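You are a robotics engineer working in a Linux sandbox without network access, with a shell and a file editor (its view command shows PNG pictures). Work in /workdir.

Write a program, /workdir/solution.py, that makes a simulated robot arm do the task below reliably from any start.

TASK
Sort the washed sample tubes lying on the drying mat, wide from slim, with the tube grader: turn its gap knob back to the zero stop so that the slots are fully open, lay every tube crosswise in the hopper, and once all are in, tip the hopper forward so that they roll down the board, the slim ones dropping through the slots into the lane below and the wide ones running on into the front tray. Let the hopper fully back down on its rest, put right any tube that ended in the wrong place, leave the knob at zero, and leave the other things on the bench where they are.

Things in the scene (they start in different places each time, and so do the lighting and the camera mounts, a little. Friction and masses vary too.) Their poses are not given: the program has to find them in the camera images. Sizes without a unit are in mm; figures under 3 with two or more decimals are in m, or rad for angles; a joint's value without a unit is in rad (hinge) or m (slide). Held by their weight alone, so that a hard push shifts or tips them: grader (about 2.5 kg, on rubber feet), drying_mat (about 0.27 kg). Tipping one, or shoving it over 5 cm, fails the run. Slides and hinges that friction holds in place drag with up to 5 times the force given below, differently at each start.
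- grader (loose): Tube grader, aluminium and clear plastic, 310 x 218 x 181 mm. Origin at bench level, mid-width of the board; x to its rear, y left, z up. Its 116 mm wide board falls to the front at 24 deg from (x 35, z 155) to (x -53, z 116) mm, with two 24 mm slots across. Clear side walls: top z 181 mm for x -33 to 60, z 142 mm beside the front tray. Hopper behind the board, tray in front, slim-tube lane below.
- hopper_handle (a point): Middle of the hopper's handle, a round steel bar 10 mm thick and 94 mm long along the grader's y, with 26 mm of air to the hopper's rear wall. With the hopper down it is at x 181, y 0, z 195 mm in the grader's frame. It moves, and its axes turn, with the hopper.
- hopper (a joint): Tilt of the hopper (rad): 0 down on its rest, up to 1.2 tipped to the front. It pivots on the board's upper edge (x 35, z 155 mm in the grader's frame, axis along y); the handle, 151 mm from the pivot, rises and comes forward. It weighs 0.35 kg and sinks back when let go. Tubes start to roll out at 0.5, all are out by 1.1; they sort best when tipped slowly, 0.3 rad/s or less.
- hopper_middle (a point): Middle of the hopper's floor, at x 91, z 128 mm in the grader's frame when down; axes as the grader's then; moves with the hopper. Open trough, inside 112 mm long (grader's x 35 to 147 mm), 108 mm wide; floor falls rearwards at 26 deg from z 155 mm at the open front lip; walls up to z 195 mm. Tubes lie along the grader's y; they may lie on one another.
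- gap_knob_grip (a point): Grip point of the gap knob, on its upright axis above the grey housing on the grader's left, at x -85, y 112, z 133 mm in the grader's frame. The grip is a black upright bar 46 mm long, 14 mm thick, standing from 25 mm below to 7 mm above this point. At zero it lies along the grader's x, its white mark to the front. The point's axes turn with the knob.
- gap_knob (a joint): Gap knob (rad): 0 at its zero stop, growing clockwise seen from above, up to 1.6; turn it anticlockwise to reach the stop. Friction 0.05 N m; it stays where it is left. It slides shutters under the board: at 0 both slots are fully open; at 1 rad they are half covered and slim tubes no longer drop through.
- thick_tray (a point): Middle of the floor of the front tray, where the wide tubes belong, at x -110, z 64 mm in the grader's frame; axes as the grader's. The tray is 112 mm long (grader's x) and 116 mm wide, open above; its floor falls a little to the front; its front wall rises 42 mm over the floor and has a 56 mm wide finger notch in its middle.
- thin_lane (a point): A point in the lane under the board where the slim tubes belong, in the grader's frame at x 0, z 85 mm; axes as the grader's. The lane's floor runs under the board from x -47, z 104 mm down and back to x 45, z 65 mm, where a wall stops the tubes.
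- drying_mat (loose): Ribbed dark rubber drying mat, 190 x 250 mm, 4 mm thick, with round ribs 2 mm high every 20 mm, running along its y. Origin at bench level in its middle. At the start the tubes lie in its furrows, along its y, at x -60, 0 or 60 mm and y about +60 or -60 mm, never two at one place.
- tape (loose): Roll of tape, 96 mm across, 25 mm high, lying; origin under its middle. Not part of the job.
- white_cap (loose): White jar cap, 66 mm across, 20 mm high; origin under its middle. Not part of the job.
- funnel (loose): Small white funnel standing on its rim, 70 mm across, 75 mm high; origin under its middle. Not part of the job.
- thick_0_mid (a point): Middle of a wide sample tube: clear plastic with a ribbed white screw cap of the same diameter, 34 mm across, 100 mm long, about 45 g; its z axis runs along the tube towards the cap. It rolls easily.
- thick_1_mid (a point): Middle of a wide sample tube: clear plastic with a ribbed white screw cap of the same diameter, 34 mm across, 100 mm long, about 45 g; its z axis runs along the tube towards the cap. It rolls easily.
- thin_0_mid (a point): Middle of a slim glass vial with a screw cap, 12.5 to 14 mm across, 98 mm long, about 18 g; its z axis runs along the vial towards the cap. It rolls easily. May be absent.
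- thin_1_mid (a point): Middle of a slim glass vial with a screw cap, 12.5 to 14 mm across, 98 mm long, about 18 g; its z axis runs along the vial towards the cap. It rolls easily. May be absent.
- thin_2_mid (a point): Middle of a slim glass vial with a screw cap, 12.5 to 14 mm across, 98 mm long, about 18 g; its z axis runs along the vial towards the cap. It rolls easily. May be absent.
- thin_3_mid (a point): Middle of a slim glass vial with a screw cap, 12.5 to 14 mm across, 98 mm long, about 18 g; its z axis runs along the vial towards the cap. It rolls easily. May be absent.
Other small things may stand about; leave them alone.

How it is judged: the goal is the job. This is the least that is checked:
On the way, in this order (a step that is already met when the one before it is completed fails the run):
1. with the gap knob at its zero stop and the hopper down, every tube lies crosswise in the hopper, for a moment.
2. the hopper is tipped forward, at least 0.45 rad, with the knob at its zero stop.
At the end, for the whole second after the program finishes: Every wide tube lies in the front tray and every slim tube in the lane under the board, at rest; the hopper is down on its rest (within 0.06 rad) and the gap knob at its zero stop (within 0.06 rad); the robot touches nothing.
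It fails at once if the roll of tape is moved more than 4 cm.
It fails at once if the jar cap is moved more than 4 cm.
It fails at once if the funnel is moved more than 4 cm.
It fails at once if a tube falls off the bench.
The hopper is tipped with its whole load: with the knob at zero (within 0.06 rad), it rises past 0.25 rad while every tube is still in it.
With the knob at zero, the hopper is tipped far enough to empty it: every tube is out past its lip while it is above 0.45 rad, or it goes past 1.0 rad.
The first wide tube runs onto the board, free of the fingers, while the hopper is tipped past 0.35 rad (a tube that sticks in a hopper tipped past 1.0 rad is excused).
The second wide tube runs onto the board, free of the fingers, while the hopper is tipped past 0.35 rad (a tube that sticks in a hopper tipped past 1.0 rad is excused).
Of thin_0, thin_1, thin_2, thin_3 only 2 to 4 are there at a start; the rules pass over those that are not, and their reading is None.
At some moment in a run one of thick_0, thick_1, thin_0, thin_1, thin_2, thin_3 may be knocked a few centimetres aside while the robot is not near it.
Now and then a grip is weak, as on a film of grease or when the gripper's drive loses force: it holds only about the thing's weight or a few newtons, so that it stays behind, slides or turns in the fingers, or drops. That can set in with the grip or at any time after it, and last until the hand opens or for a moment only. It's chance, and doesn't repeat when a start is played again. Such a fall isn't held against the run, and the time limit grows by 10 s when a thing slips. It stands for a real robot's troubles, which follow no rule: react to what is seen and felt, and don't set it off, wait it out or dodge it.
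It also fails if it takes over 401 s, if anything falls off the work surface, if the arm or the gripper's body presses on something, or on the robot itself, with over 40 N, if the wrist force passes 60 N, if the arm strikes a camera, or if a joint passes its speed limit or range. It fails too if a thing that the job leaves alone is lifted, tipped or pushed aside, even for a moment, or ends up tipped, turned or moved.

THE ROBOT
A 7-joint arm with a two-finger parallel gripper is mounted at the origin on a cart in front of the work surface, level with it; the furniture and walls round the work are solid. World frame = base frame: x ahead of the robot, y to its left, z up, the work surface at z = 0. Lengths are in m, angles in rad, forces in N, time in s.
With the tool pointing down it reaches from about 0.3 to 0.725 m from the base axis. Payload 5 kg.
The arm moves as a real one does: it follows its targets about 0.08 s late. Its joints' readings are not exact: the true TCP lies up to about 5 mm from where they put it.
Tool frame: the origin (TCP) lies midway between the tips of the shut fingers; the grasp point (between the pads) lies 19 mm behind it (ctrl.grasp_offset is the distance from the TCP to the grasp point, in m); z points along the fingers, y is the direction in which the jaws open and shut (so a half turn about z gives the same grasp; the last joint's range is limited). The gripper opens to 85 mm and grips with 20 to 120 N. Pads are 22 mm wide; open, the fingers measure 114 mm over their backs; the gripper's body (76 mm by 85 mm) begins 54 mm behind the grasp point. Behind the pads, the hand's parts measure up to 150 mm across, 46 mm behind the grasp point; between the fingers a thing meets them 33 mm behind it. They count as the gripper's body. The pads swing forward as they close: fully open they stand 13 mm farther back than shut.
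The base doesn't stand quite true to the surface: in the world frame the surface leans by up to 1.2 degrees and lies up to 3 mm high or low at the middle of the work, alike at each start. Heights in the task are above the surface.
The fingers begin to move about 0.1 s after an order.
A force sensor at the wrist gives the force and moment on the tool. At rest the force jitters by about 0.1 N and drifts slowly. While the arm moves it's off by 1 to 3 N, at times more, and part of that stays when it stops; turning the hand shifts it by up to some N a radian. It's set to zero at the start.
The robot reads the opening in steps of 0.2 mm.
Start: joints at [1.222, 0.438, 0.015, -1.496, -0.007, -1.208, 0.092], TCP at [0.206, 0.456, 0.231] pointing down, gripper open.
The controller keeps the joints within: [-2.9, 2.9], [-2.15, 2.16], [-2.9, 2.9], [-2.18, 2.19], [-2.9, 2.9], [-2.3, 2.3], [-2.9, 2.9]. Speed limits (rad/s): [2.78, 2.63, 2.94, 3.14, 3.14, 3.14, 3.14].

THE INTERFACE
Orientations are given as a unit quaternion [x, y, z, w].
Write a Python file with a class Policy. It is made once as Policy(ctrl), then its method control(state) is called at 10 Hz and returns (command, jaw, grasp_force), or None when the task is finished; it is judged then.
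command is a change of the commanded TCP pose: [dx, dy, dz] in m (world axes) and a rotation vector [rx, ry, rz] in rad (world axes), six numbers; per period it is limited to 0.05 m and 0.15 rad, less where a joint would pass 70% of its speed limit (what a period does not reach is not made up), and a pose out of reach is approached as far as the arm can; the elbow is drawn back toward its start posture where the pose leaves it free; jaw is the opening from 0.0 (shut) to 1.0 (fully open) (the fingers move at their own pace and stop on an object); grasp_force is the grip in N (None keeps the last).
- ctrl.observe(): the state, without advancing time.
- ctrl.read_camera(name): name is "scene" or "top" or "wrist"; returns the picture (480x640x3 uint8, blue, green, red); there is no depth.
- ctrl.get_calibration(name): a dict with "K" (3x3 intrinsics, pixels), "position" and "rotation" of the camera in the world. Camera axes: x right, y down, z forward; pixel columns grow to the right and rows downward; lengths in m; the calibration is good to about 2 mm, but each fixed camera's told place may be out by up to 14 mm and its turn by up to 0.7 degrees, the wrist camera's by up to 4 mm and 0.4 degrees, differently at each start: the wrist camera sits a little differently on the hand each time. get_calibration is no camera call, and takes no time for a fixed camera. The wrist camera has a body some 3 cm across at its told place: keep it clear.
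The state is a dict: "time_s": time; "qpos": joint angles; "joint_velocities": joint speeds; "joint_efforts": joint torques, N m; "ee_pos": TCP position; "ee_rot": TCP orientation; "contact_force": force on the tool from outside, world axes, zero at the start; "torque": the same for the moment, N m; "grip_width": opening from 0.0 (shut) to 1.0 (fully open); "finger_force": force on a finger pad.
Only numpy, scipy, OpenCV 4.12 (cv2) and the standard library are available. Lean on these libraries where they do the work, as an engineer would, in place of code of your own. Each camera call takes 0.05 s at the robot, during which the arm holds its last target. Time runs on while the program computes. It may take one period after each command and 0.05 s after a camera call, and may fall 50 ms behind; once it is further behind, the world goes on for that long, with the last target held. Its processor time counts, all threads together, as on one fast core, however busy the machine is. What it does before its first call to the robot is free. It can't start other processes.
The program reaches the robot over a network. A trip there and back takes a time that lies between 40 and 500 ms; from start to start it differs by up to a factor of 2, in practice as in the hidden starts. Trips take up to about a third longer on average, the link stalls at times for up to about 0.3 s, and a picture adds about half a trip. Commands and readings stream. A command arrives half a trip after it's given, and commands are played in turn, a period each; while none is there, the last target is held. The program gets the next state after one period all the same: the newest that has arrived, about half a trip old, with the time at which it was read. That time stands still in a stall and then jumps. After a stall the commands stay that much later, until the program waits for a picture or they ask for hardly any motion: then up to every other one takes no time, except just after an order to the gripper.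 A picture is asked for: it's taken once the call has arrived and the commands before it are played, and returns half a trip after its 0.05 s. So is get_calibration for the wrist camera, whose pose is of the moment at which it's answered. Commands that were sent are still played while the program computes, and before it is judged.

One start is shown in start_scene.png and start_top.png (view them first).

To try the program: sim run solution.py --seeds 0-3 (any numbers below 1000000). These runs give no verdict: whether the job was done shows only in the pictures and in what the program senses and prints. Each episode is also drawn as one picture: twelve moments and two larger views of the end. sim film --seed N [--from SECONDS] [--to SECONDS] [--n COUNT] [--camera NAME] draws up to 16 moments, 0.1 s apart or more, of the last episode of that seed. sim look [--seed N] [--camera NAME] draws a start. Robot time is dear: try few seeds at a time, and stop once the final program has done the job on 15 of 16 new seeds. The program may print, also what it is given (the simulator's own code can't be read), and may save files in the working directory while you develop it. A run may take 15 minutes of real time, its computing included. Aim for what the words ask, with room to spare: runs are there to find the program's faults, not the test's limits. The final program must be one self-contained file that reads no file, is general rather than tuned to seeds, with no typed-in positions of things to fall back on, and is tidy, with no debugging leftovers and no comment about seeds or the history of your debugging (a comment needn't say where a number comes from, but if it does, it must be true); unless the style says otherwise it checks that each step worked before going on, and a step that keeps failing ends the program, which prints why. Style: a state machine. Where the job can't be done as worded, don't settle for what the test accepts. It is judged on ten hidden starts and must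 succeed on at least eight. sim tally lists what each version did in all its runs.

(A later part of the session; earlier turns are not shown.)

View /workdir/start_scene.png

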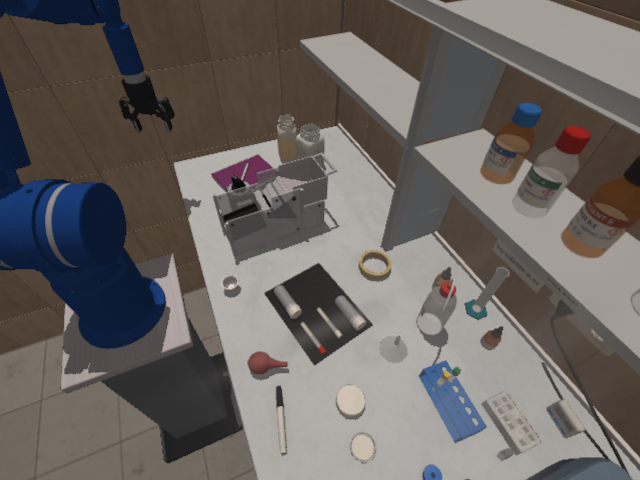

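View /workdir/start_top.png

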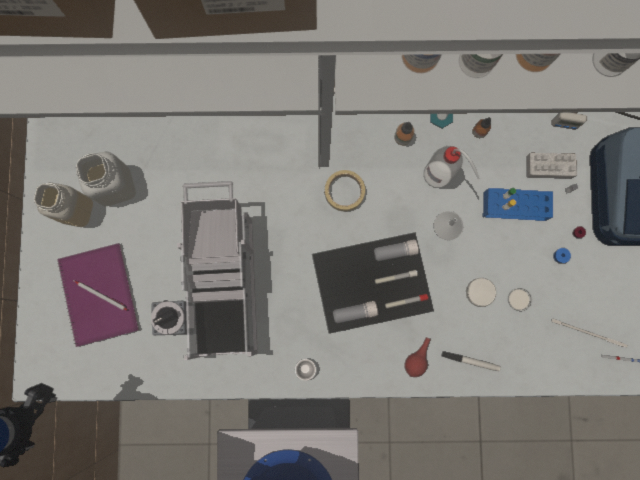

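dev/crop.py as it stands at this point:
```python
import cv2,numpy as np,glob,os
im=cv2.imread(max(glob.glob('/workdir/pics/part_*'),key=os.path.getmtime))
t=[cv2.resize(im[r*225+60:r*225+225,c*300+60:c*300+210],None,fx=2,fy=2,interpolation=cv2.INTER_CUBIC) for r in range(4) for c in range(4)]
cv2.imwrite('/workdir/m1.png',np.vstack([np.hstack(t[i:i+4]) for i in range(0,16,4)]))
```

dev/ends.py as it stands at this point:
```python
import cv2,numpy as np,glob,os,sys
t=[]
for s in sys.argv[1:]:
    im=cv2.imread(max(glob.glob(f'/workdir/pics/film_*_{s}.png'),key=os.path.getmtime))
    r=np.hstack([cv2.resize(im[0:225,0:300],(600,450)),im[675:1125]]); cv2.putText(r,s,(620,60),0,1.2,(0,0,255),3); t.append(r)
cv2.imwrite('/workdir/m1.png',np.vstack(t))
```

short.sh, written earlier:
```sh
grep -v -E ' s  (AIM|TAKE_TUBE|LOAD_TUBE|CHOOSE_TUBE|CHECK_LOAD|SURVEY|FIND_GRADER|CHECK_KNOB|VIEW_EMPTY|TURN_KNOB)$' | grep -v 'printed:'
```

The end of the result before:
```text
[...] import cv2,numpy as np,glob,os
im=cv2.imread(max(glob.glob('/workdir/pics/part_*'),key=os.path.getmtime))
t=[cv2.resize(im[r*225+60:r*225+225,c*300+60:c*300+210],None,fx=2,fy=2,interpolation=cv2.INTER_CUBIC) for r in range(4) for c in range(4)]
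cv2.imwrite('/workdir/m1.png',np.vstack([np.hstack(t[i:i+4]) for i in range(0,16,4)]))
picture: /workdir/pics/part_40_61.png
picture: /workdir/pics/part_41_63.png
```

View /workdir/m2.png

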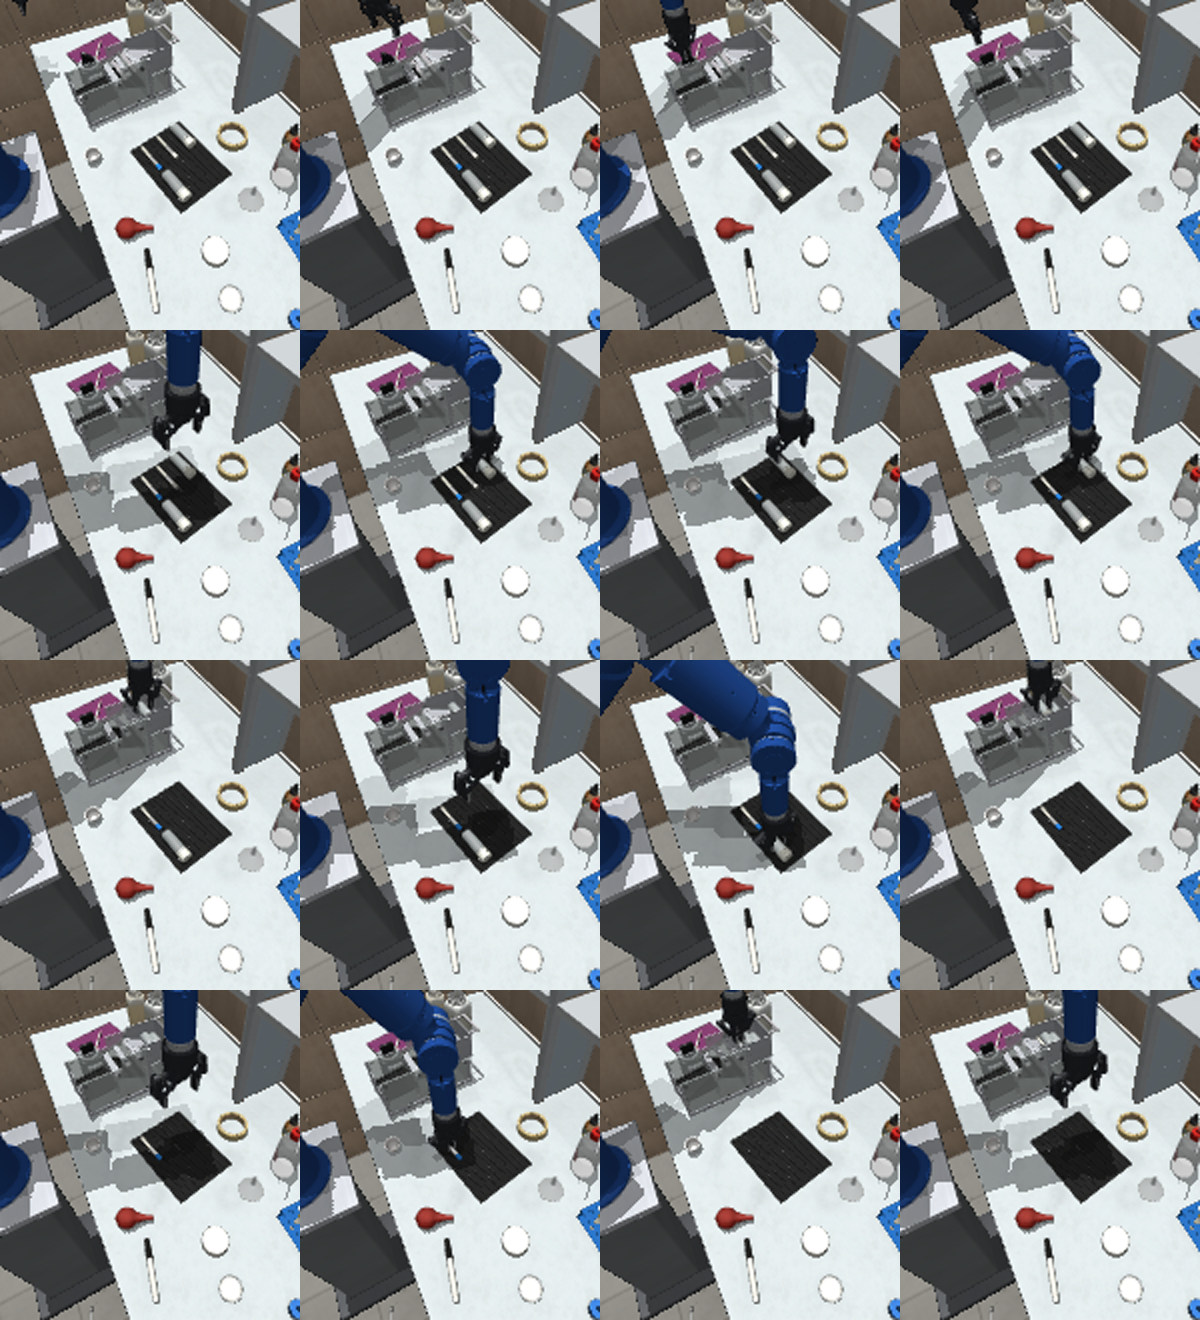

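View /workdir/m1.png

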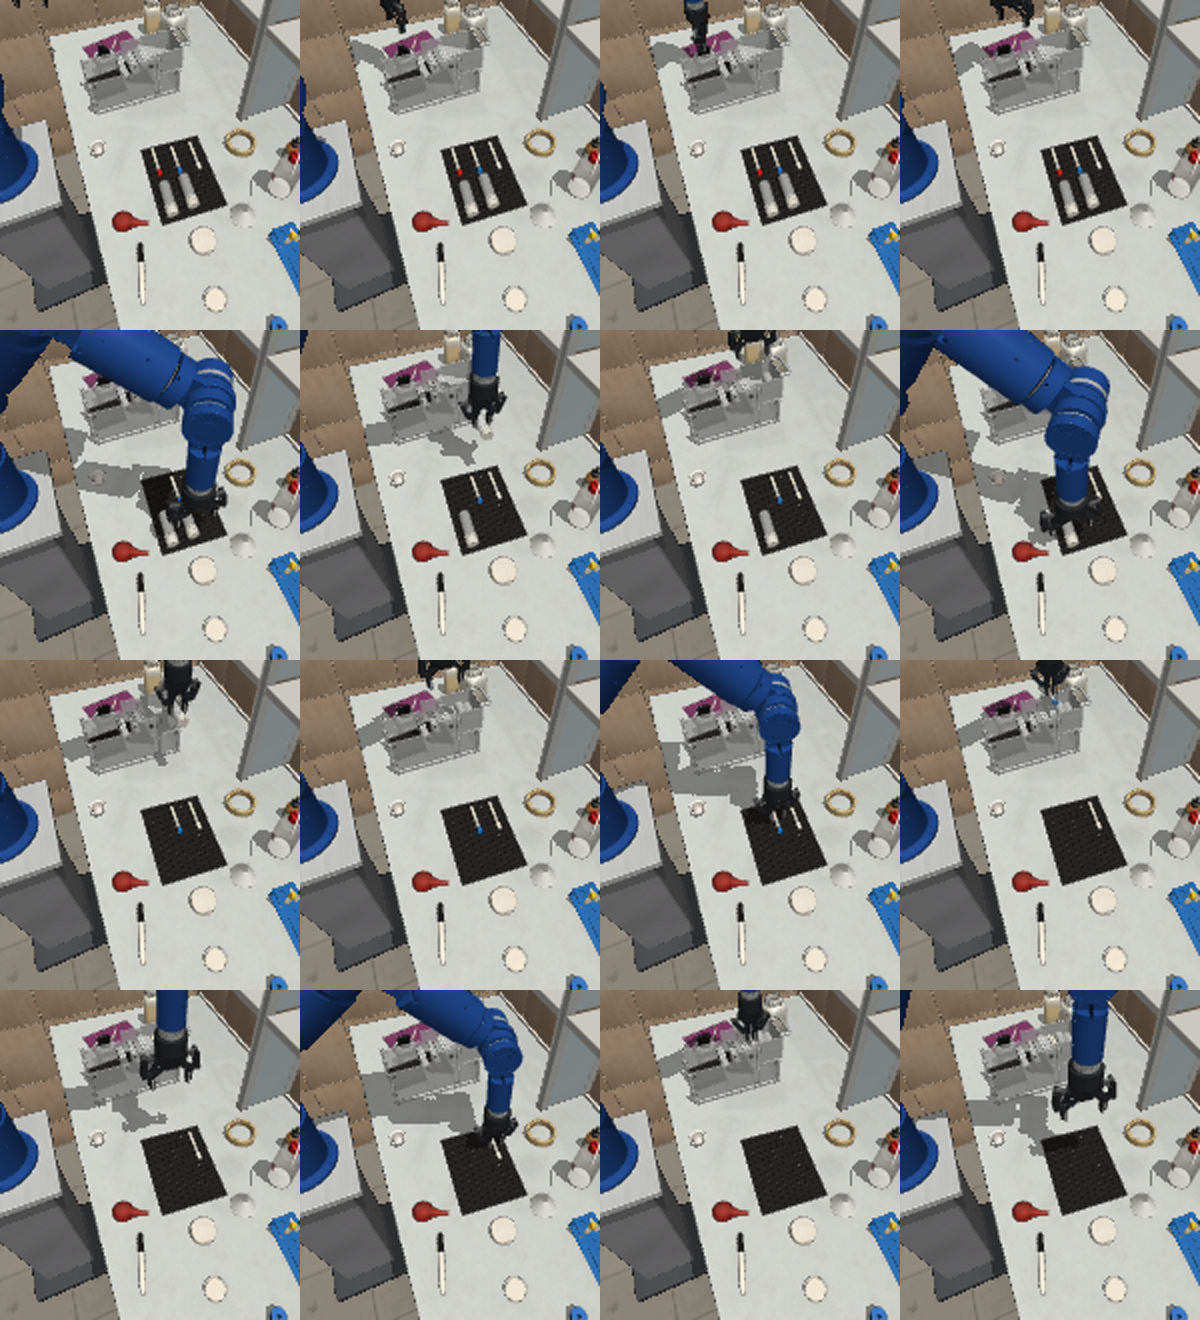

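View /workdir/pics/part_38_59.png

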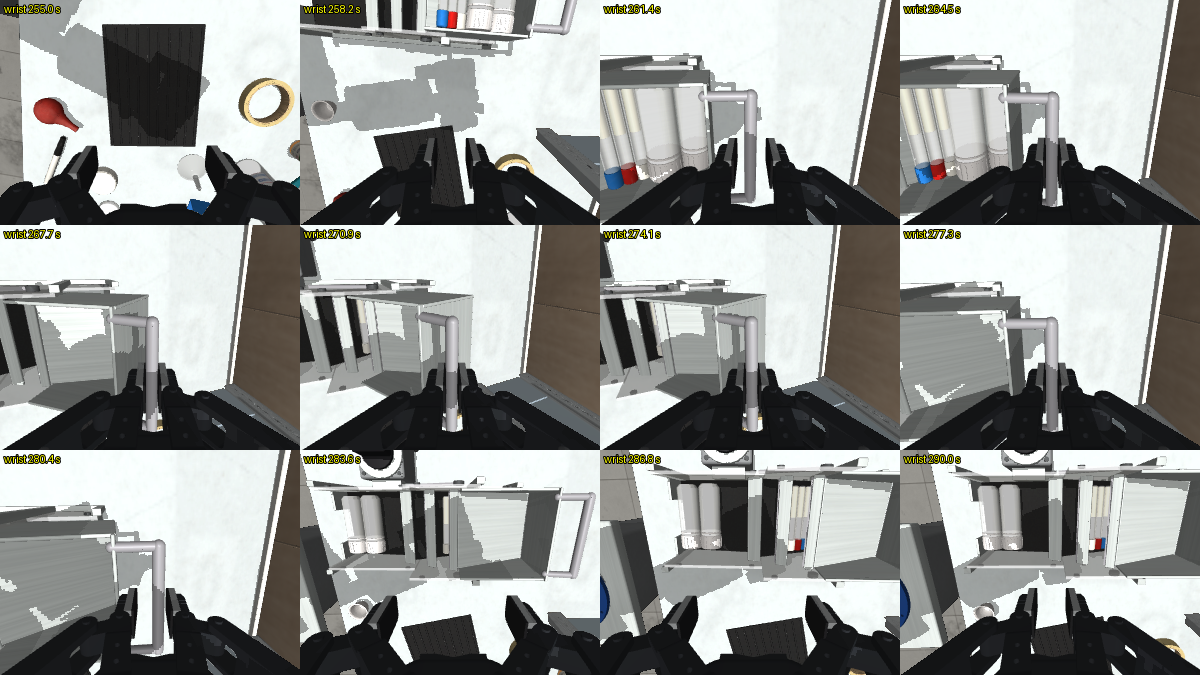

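```bash
cd /workdir; sim film --seed 61 --from 41.5 --to 47.5 --n 16 --camera scene; python3 dev/crop.py; cp m1.png m2.png; sim film --seed 63 --from 27 --to 45 --n 16 --camera scene; python3 dev/crop.py
```

View /workdir/m2.png

View /workdir/m1.png

```text
picture: /workdir/pics/part_42_61.png
picture: /workdir/pics/part_43_63.png
```

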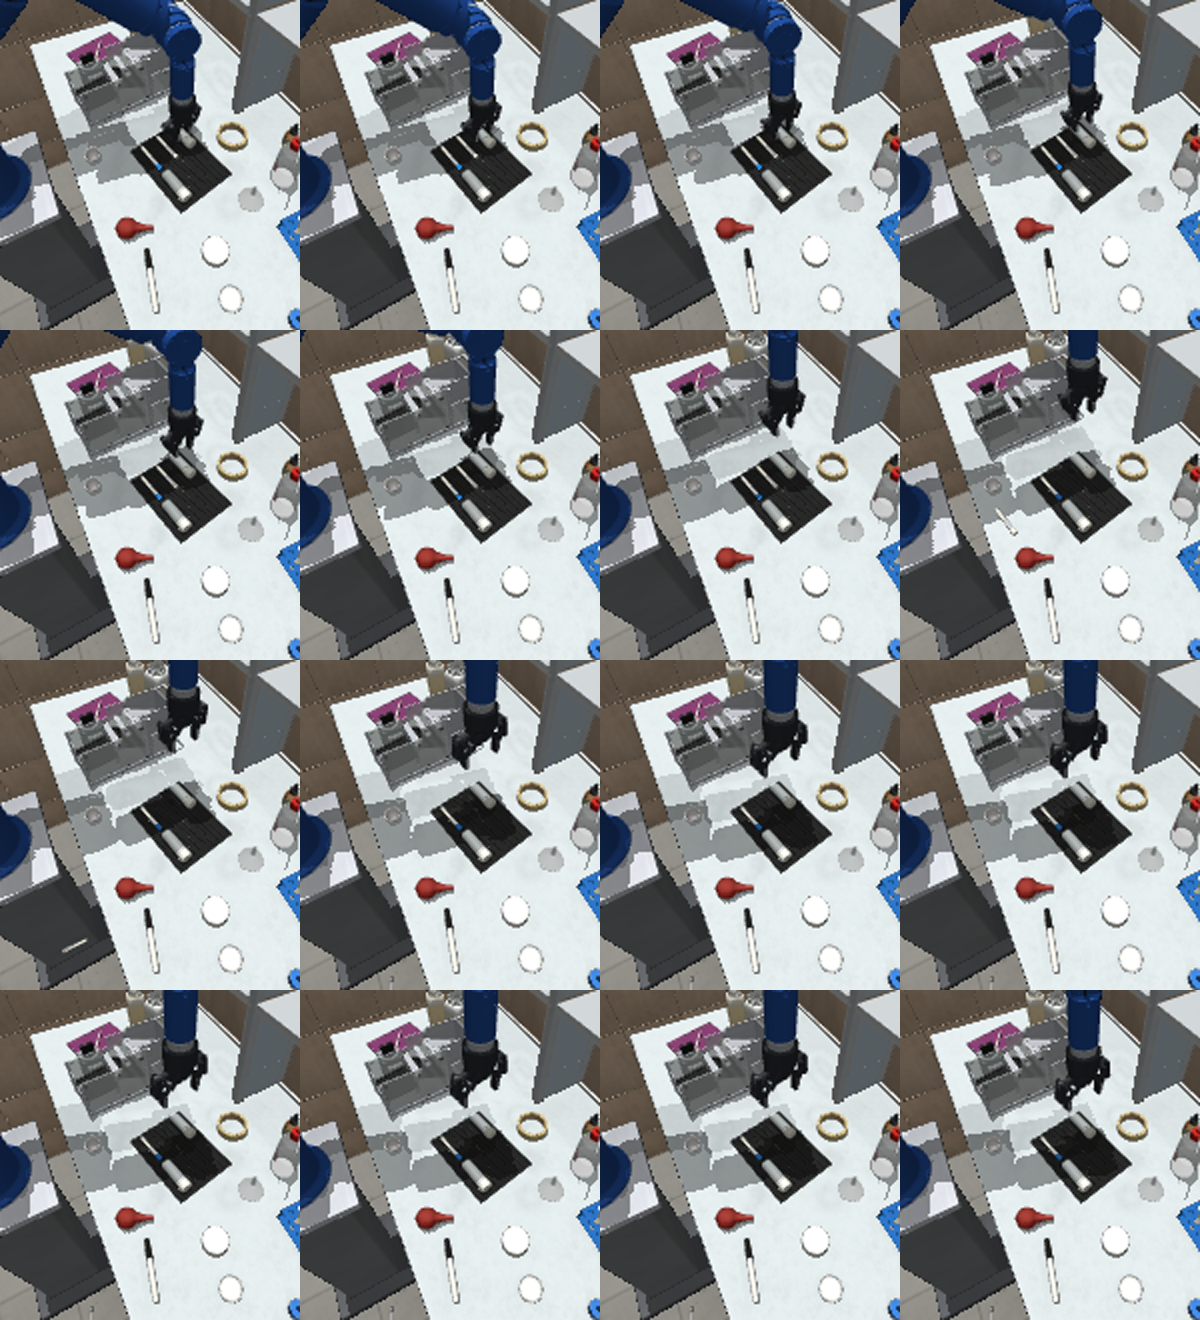

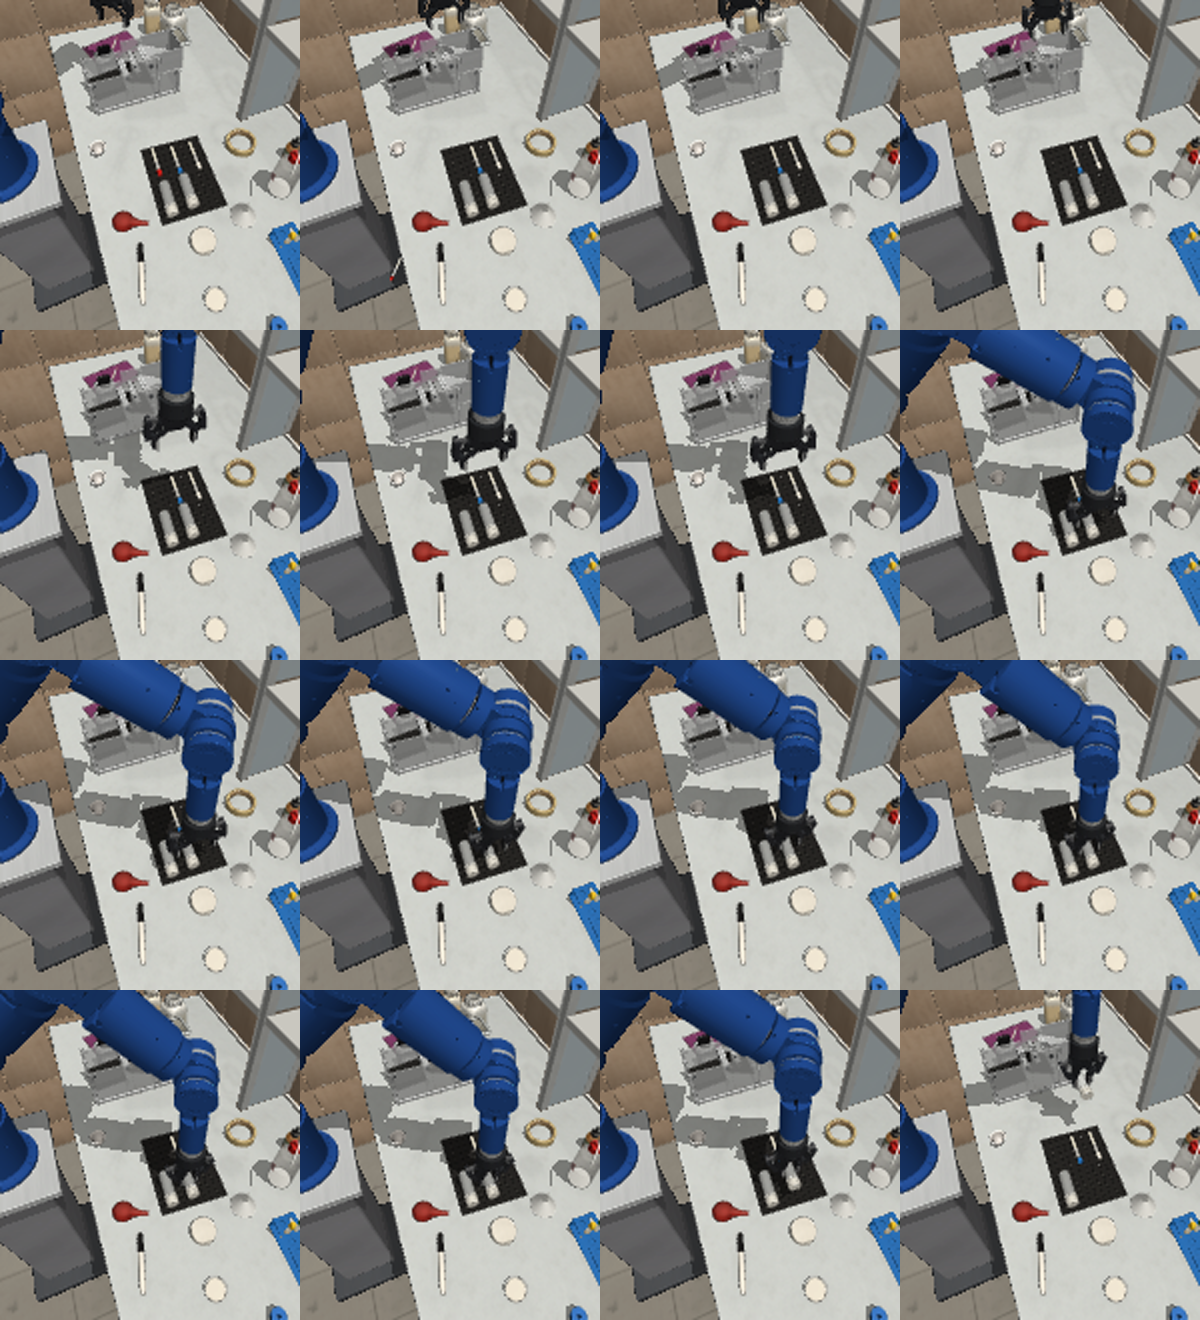

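```bash
cd /workdir; sim run solution.py --seeds 65-68 | tee dev/o_65.txt | sh dev/short.sh; python3 dev/ends.py 65 66 67 68
```

View /workdir/m1.png

```text
seed 65: ran (161.15 s, 6.39 s of it while the program computed)
  peaks (forces smoothed over 0.04 s; joint_speed as a share of its limit): {'wrist_N': 19.79, 'joint_speed': 0.39}
       0.1 s  2 wide and 2 slim tubes
       9.8 s  knob seen at 0.71 rad
      21.2 s  knob seen at 0.02 rad, stop felt
      61.7 s  no firm grip on the tube
     131.1 s  TIP_HOPPER
     155.5 s  INSPECT
     159.8 s  done: the tubes are sorted
seed 66: ran (263.93 s, 10.88 s of it while the program computed)
  peaks (forces smoothed over 0.04 s; joint_speed as a share of its limit): {'wrist_N': 20.21, 'joint_speed': 0.38}
       0.1 s  2 wide and 4 slim tubes
      10.3 s  knob seen at 0.62 rad
      21.6 s  knob seen at -0.01 rad, stop felt
      38.6 s  no firm grip on the tube
      73.7 s  no firm grip on the tube
     156.7 s  the tube slipped out
     203.5 s  TIP_HOPPER
     228.6 s  INSPECT
     233.0 s  the hopper does not look empty and down
     233.0 s  TIP_HOPPER
     256.6 s  INSPECT
     262.5 s  done: the tubes are sorted
seed 67: ran (174.82 s, 6.37 s of it while the program computed)
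  peaks (forces smoothed over 0.04 s; joint_speed as a share of its limit): {'wrist_N': 17.89, 'joint_speed': 0.39}
       0.2 s  2 wide and 2 slim tubes
      10.9 s  knob seen at 0.92 rad
      23.4 s  knob seen at 0.00 rad, stop felt
      42.7 s  no firm grip on the tube
     140.9 s  TIP_HOPPER
     166.1 s  INSPECT
     173.4 s  done: the tubes are sorted
seed 68: ran (178.25 s, 6.27 s of it while the program computed)
  peaks (forces smoothed over 0.04 s; joint_speed as a share of its limit): {'wrist_N': 20.79, 'joint_speed': 0.38}
       0.1 s  2 wide and 4 slim tubes
       9.4 s  knob seen at 0.98 rad
      21.9 s  knob seen at 0.01 rad, stop felt
     139.0 s  SEARCH_BENCH
     147.1 s  not found within reach on the bench: {'slim': 1}
     147.1 s  TIP_HOPPER
     170.7 s  INSPECT
     176.8 s  giving up in INSPECT: the rest are sorted, but these tubes were never found: {'slim': 1}
seed 65 drawn, picture: /workdir/pics/film_77_65.png
seed 66 drawn, picture: /workdir/pics/film_77_66.png
seed 67 drawn, picture: /workdir/pics/film_77_67.png
seed 68 drawn, picture: /workdir/pics/film_77_68.png
4 run
```

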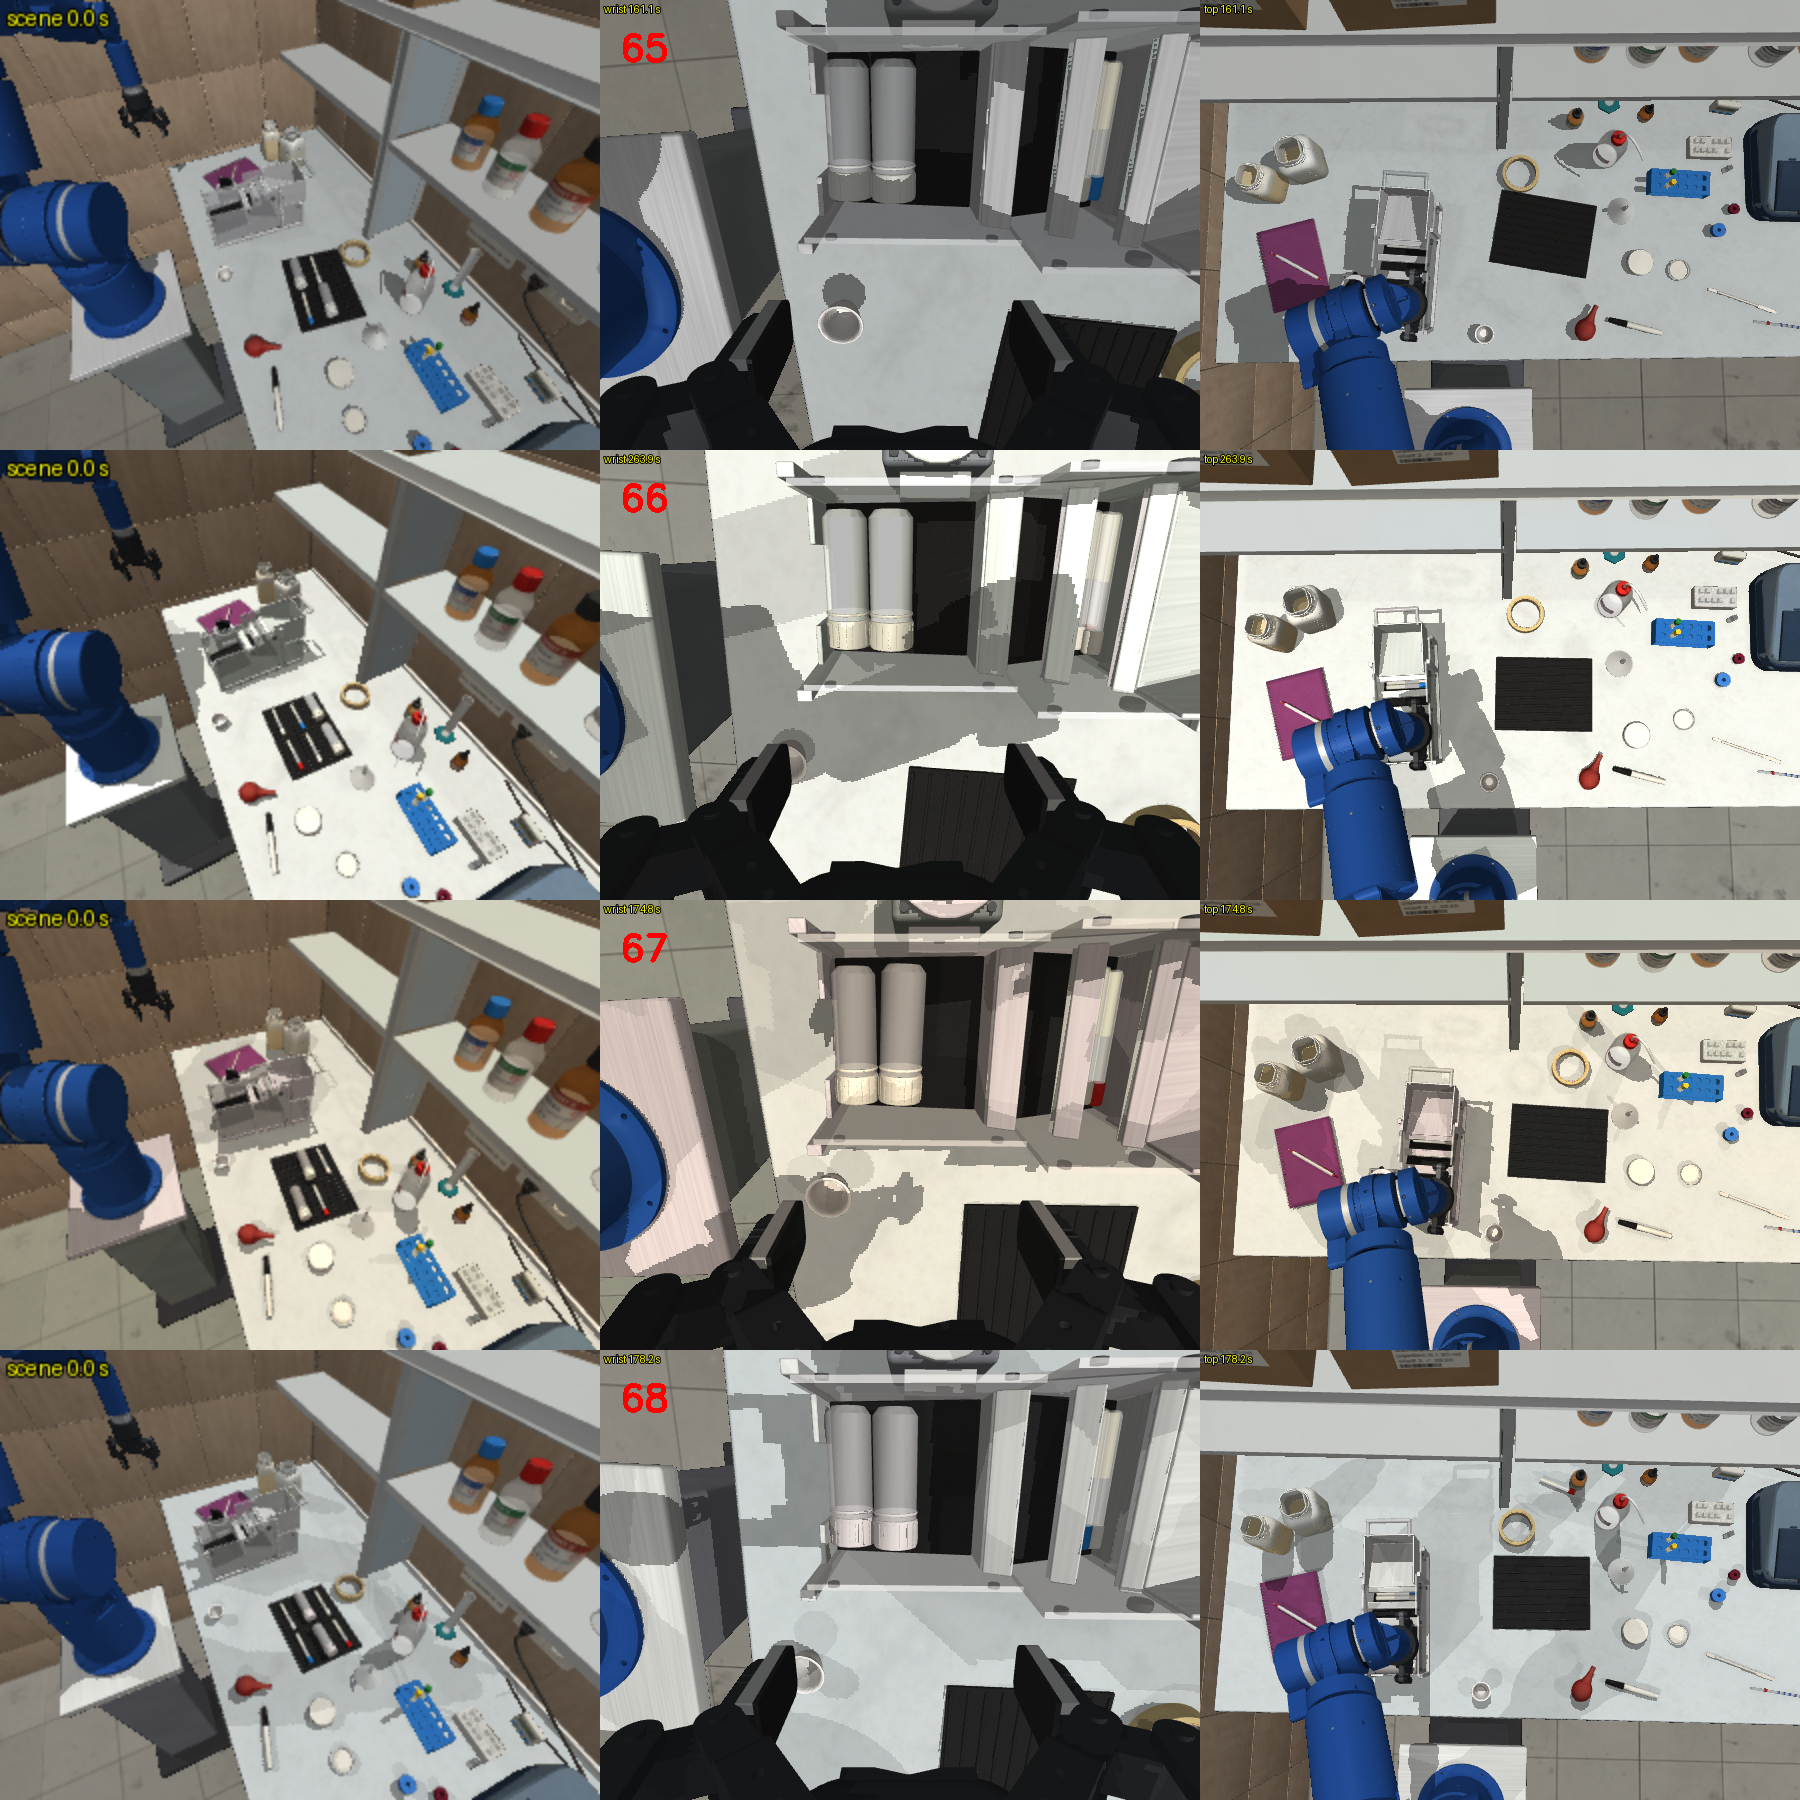

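```bash
cd /workdir; awk '/^seed 66: ran/,/^seed 67: ran/' dev/o_65.txt | tr -s ' ' | tr '\n' ';'; echo; sim film --seed 66 --from 150 --to 160 --n 16 --camera scene; python3 dev/crop.py; sim film --seed 66 --from 158 --to 233 --n 16 --camera wrist
```

View /workdir/m1.png

View /workdir/pics/part_45_66.png

```text
seed 66: ran (263.93 s, 10.88 s of it while the program computed); peaks (forces smoothed over 0.04 s; joint_speed as a share of its limit): {'wrist_N': 20.21, 'joint_speed': 0.38}; printed:; 0.1 s SURVEY; 0.1 s 2 wide and 4 slim tubes; 0.1 s FIND_GRADER; 6.1 s CHECK_KNOB; 10.3 s knob seen at 0.62 rad; 10.3 s TURN_KNOB; 19.0 s CHECK_KNOB; 21.6 s knob seen at -0.01 rad, stop felt; 21.6 s VIEW_EMPTY; 26.1 s CHOOSE_TUBE; 29.0 s AIM; 31.6 s TAKE_TUBE; 38.6 s no firm grip on the tube; 38.6 s CHOOSE_TUBE; 41.9 s AIM; 44.5 s TAKE_TUBE; 50.7 s LOAD_TUBE; 58.7 s CHECK_LOAD; 60.6 s CHOOSE_TUBE; 63.4 s AIM; 66.3 s TAKE_TUBE; 73.7 s no firm grip on the tube; 73.7 s CHOOSE_TUBE; 77.0 s AIM; 79.8 s TAKE_TUBE; 86.2 s LOAD_TUBE; 95.3 s CHECK_LOAD; 97.2 s CHOOSE_TUBE; 100.2 s AIM; 103.2 s TAKE_TUBE; 109.1 s LOAD_TUBE; 117.7 s CHECK_LOAD; 119.5 s CHOOSE_TUBE; 122.4 s AIM; 125.7 s TAKE_TUBE; 131.6 s LOAD_TUBE; 140.3 s CHECK_LOAD; 142.2 s CHOOSE_TUBE; 145.2 s AIM; 148.4 s TAKE_TUBE; 154.0 s LOAD_TUBE; 156.7 s the tube slipped out; 156.7 s CHECK_LOAD; 158.9 s CHOOSE_TUBE; 161.8 s AIM; 164.7 s TAKE_TUBE; 170.1 s LOAD_TUBE; 178.0 s CHECK_LOAD; 179.9 s CHOOSE_TUBE; 182.8 s AIM; 185.6 s TAKE_TUBE; 190.9 s LOAD_TUBE; 198.7 s CHECK_LOAD; 200.6 s CHOOSE_TUBE; 203.5 s TIP_HOPPER; 228.6 s INSPECT; 233.0 s the hopper does not look empty and down; 233.0 s TIP_HOPPER; 256.6 s INSPECT; 262.5 s done: the tubes are sorted;seed 67: ran (174.82 s, 6.37 s of it while the program computed);
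picture: /workdir/pics/part_44_66.png
picture: /workdir/pics/part_45_66.png
```

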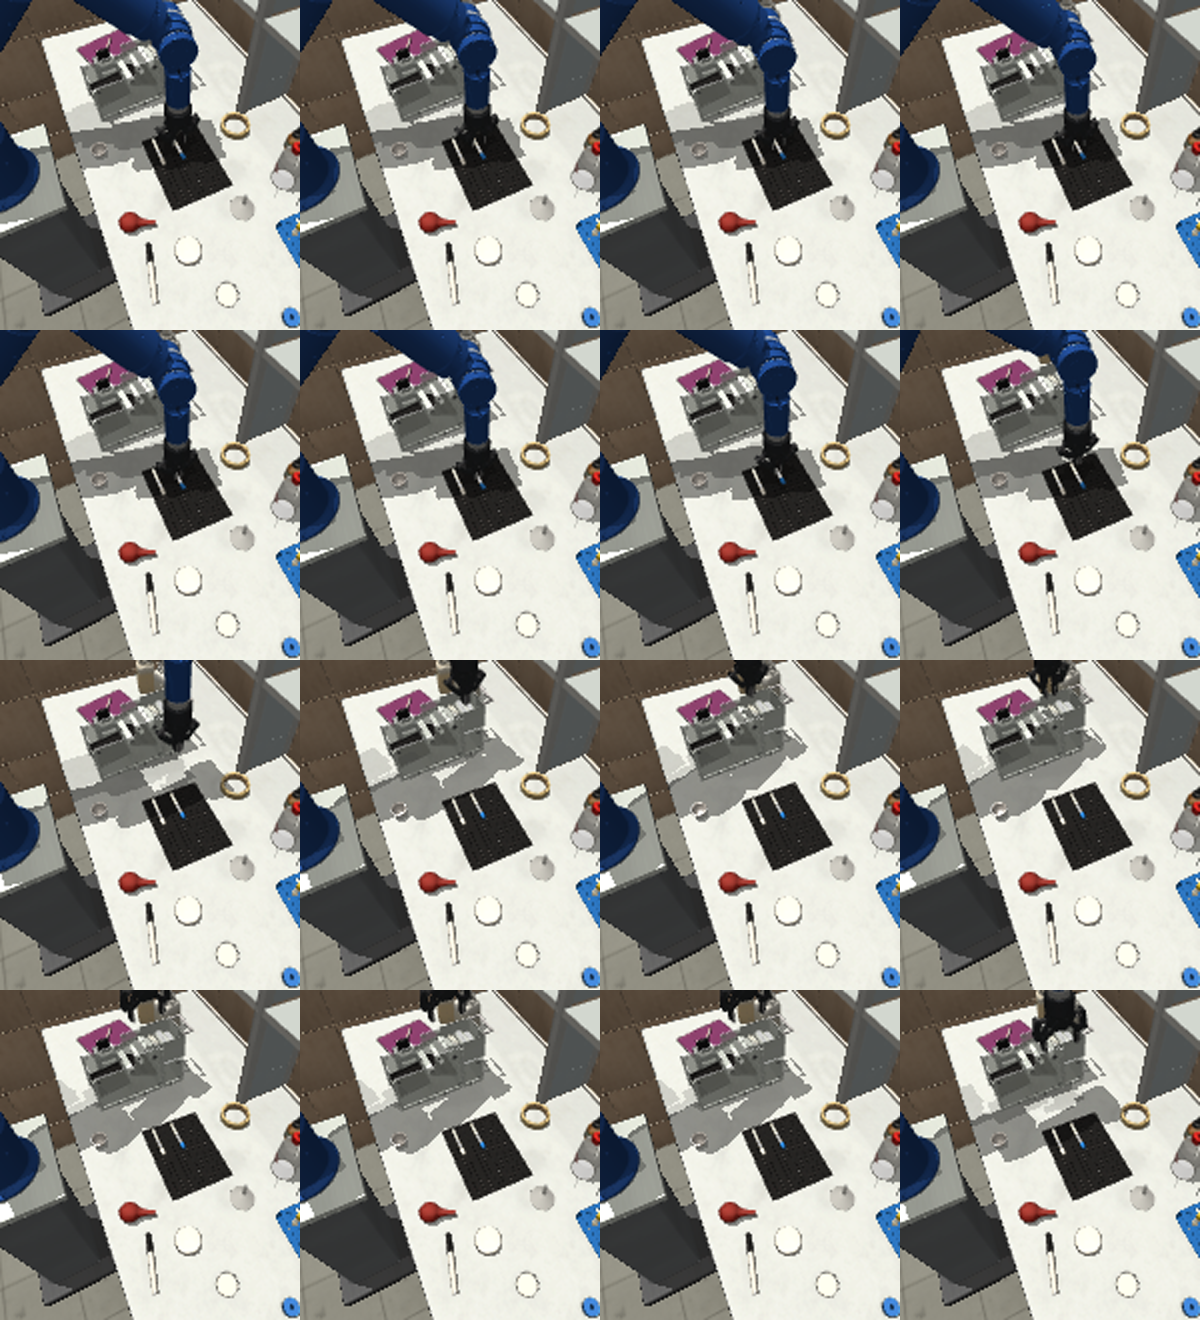

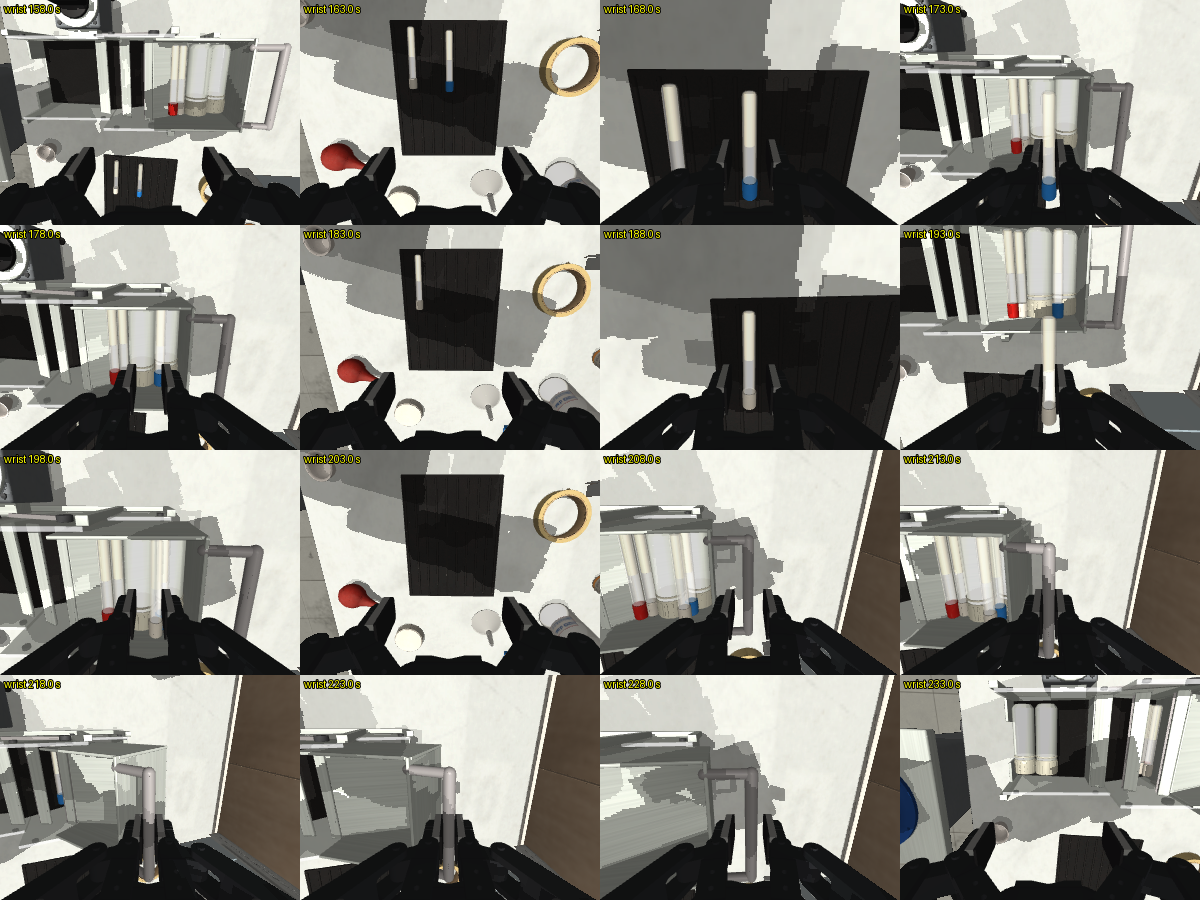

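```bash
cd /workdir; sim run solution.py --seeds 69-72 | tee dev/o_69.txt | sh dev/short.sh; python3 dev/ends.py 69 70 71 72
```

View /workdir/m1.png

```text
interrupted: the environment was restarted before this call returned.
```

```text
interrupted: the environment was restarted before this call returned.
```

Call bash:
```json
{"restart": true}
```

```bash
cd /workdir; cat dev/vision_v6.py dev/policy_v6.py | cmp - solution.py && echo same_as_v6; cat dev/o_69.txt | sh dev/short.sh; ls -t pics | head -6; timeout 60 sim tally | tail -14; python3 -m py_compile solution.py && echo compiles; grep -n -i -E 'seed|debug|pickle|open\(|print\(' solution.py; awk 'length>120' solution.py | wc -l
```

```text
same_as_v6
seed 69: ran (198.03 s, 7.27 s of it while the program computed)
  peaks (forces smoothed over 0.04 s; joint_speed as a share of its limit): {'wrist_N': 18.89, 'joint_speed': 0.38}
       0.1 s  2 wide and 4 slim tubes
       9.6 s  knob seen at 0.81 rad
      21.7 s  knob seen at 0.01 rad, stop felt
     166.8 s  TIP_HOPPER
     191.9 s  INSPECT
     196.6 s  done: the tubes are sorted
seed 70: ran (155.45 s, 4.97 s of it while the program computed)
  peaks (forces smoothed over 0.04 s; joint_speed as a share of its limit): {'wrist_N': 21.43, 'joint_speed': 0.38}
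       0.2 s  2 wide and 2 slim tubes
       9.8 s  knob seen at 1.04 rad
      22.7 s  knob seen at 0.02 rad, stop felt
     124.3 s  TIP_HOPPER
     149.5 s  INSPECT
     154.0 s  done: the tubes are sorted
seed 71: ran (41.18 s, 0.74 s of it while the program computed)
  peaks (forces smoothed over 0.04 s; joint_speed as a share of its limit): {'wrist_N': 15.75, 'joint_speed': 0.38}
       4.6 s  2 wide and 2 slim tubes
      13.8 s  knob seen at 1.27 rad
      26.9 s  knob seen at 0.02 rad, stop felt
      39.7 s  giving up in CHOOSE_TUBE: could not measure the mat in 3 tries
part_45_66.png
part_44_66.png
film_77_68.png
film_77_67.png
film_77_66.png
film_77_65.png
versions 1-16: 25 runs
version 17, dev/run2.py: 1 runs, on seeds 22; peak wrist force 62 N, highest fall 8 mm, largest shift of a thing to be left alone 0 mm
version 18, dev/run.py: 3 runs, on seeds 21,24-25; peak wrist force 20 N, highest fall 43 mm, largest shift of a thing to be left alone 53 mm
version 19, dev/run2.py: 1 runs, on seeds 22; peak wrist force 30 N, highest fall 46 mm, largest shift of a thing to be left alone 0 mm
version 20, solution.py: 4 runs, on seeds 21,30-32; peak wrist force 24 N, highest fall 1317 mm, largest shift of a thing to be left alone 15 mm
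version 21, solution.py: 16 runs, on seeds 33-48; peak wrist force 25 N, highest fall 767 mm, largest shift of a thing to be left alone 10 mm
version 22, dev/run2.py: 1 runs, on seeds 46; peak wrist force 20 N, highest fall 0 mm, largest shift of a thing to be left alone 0 mm
version 23, solution.py: 5 runs, on seeds 46,49-52; peak wrist force 47 N, highest fall 47 mm, largest shift of a thing to be left alone 16 mm
version 24, dev/run2.py: 2 runs, on seeds 51-52; peak wrist force 57 N, highest fall 3 mm, largest shift of a thing to be left alone 15 mm
version 25, dev/run2.py: 2 runs, on seeds 51-52; peak wrist force 21 N, highest fall 44 mm, largest shift of a thing to be left alone 16 mm
version 26, solution.py: 4 runs, on seeds 53-56; peak wrist force 61 N, highest fall 45 mm, largest shift of a thing to be left alone 0 mm
version 27, dev/run2.py: 1 runs, on seeds 54; peak wrist force 22 N, highest fall 44 mm, largest shift of a thing to be left alone 1 mm
version 28, solution.py as it stands: 16 runs, on seeds 57-72; peak wrist force 24 N, highest fall 924 mm, largest shift of a thing to be left alone 7 mm
compiles
980:        print(f"{self.arm.state['time_s']:6.1f} s  {text}")
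1162:        if self.in_the_open(hover) and arm.pose[2] > CARRY_HEIGHT - 0.02:
1229:    def in_the_open(self, pose):
1305:        if not self.in_the_open(arm.pose):
0
```

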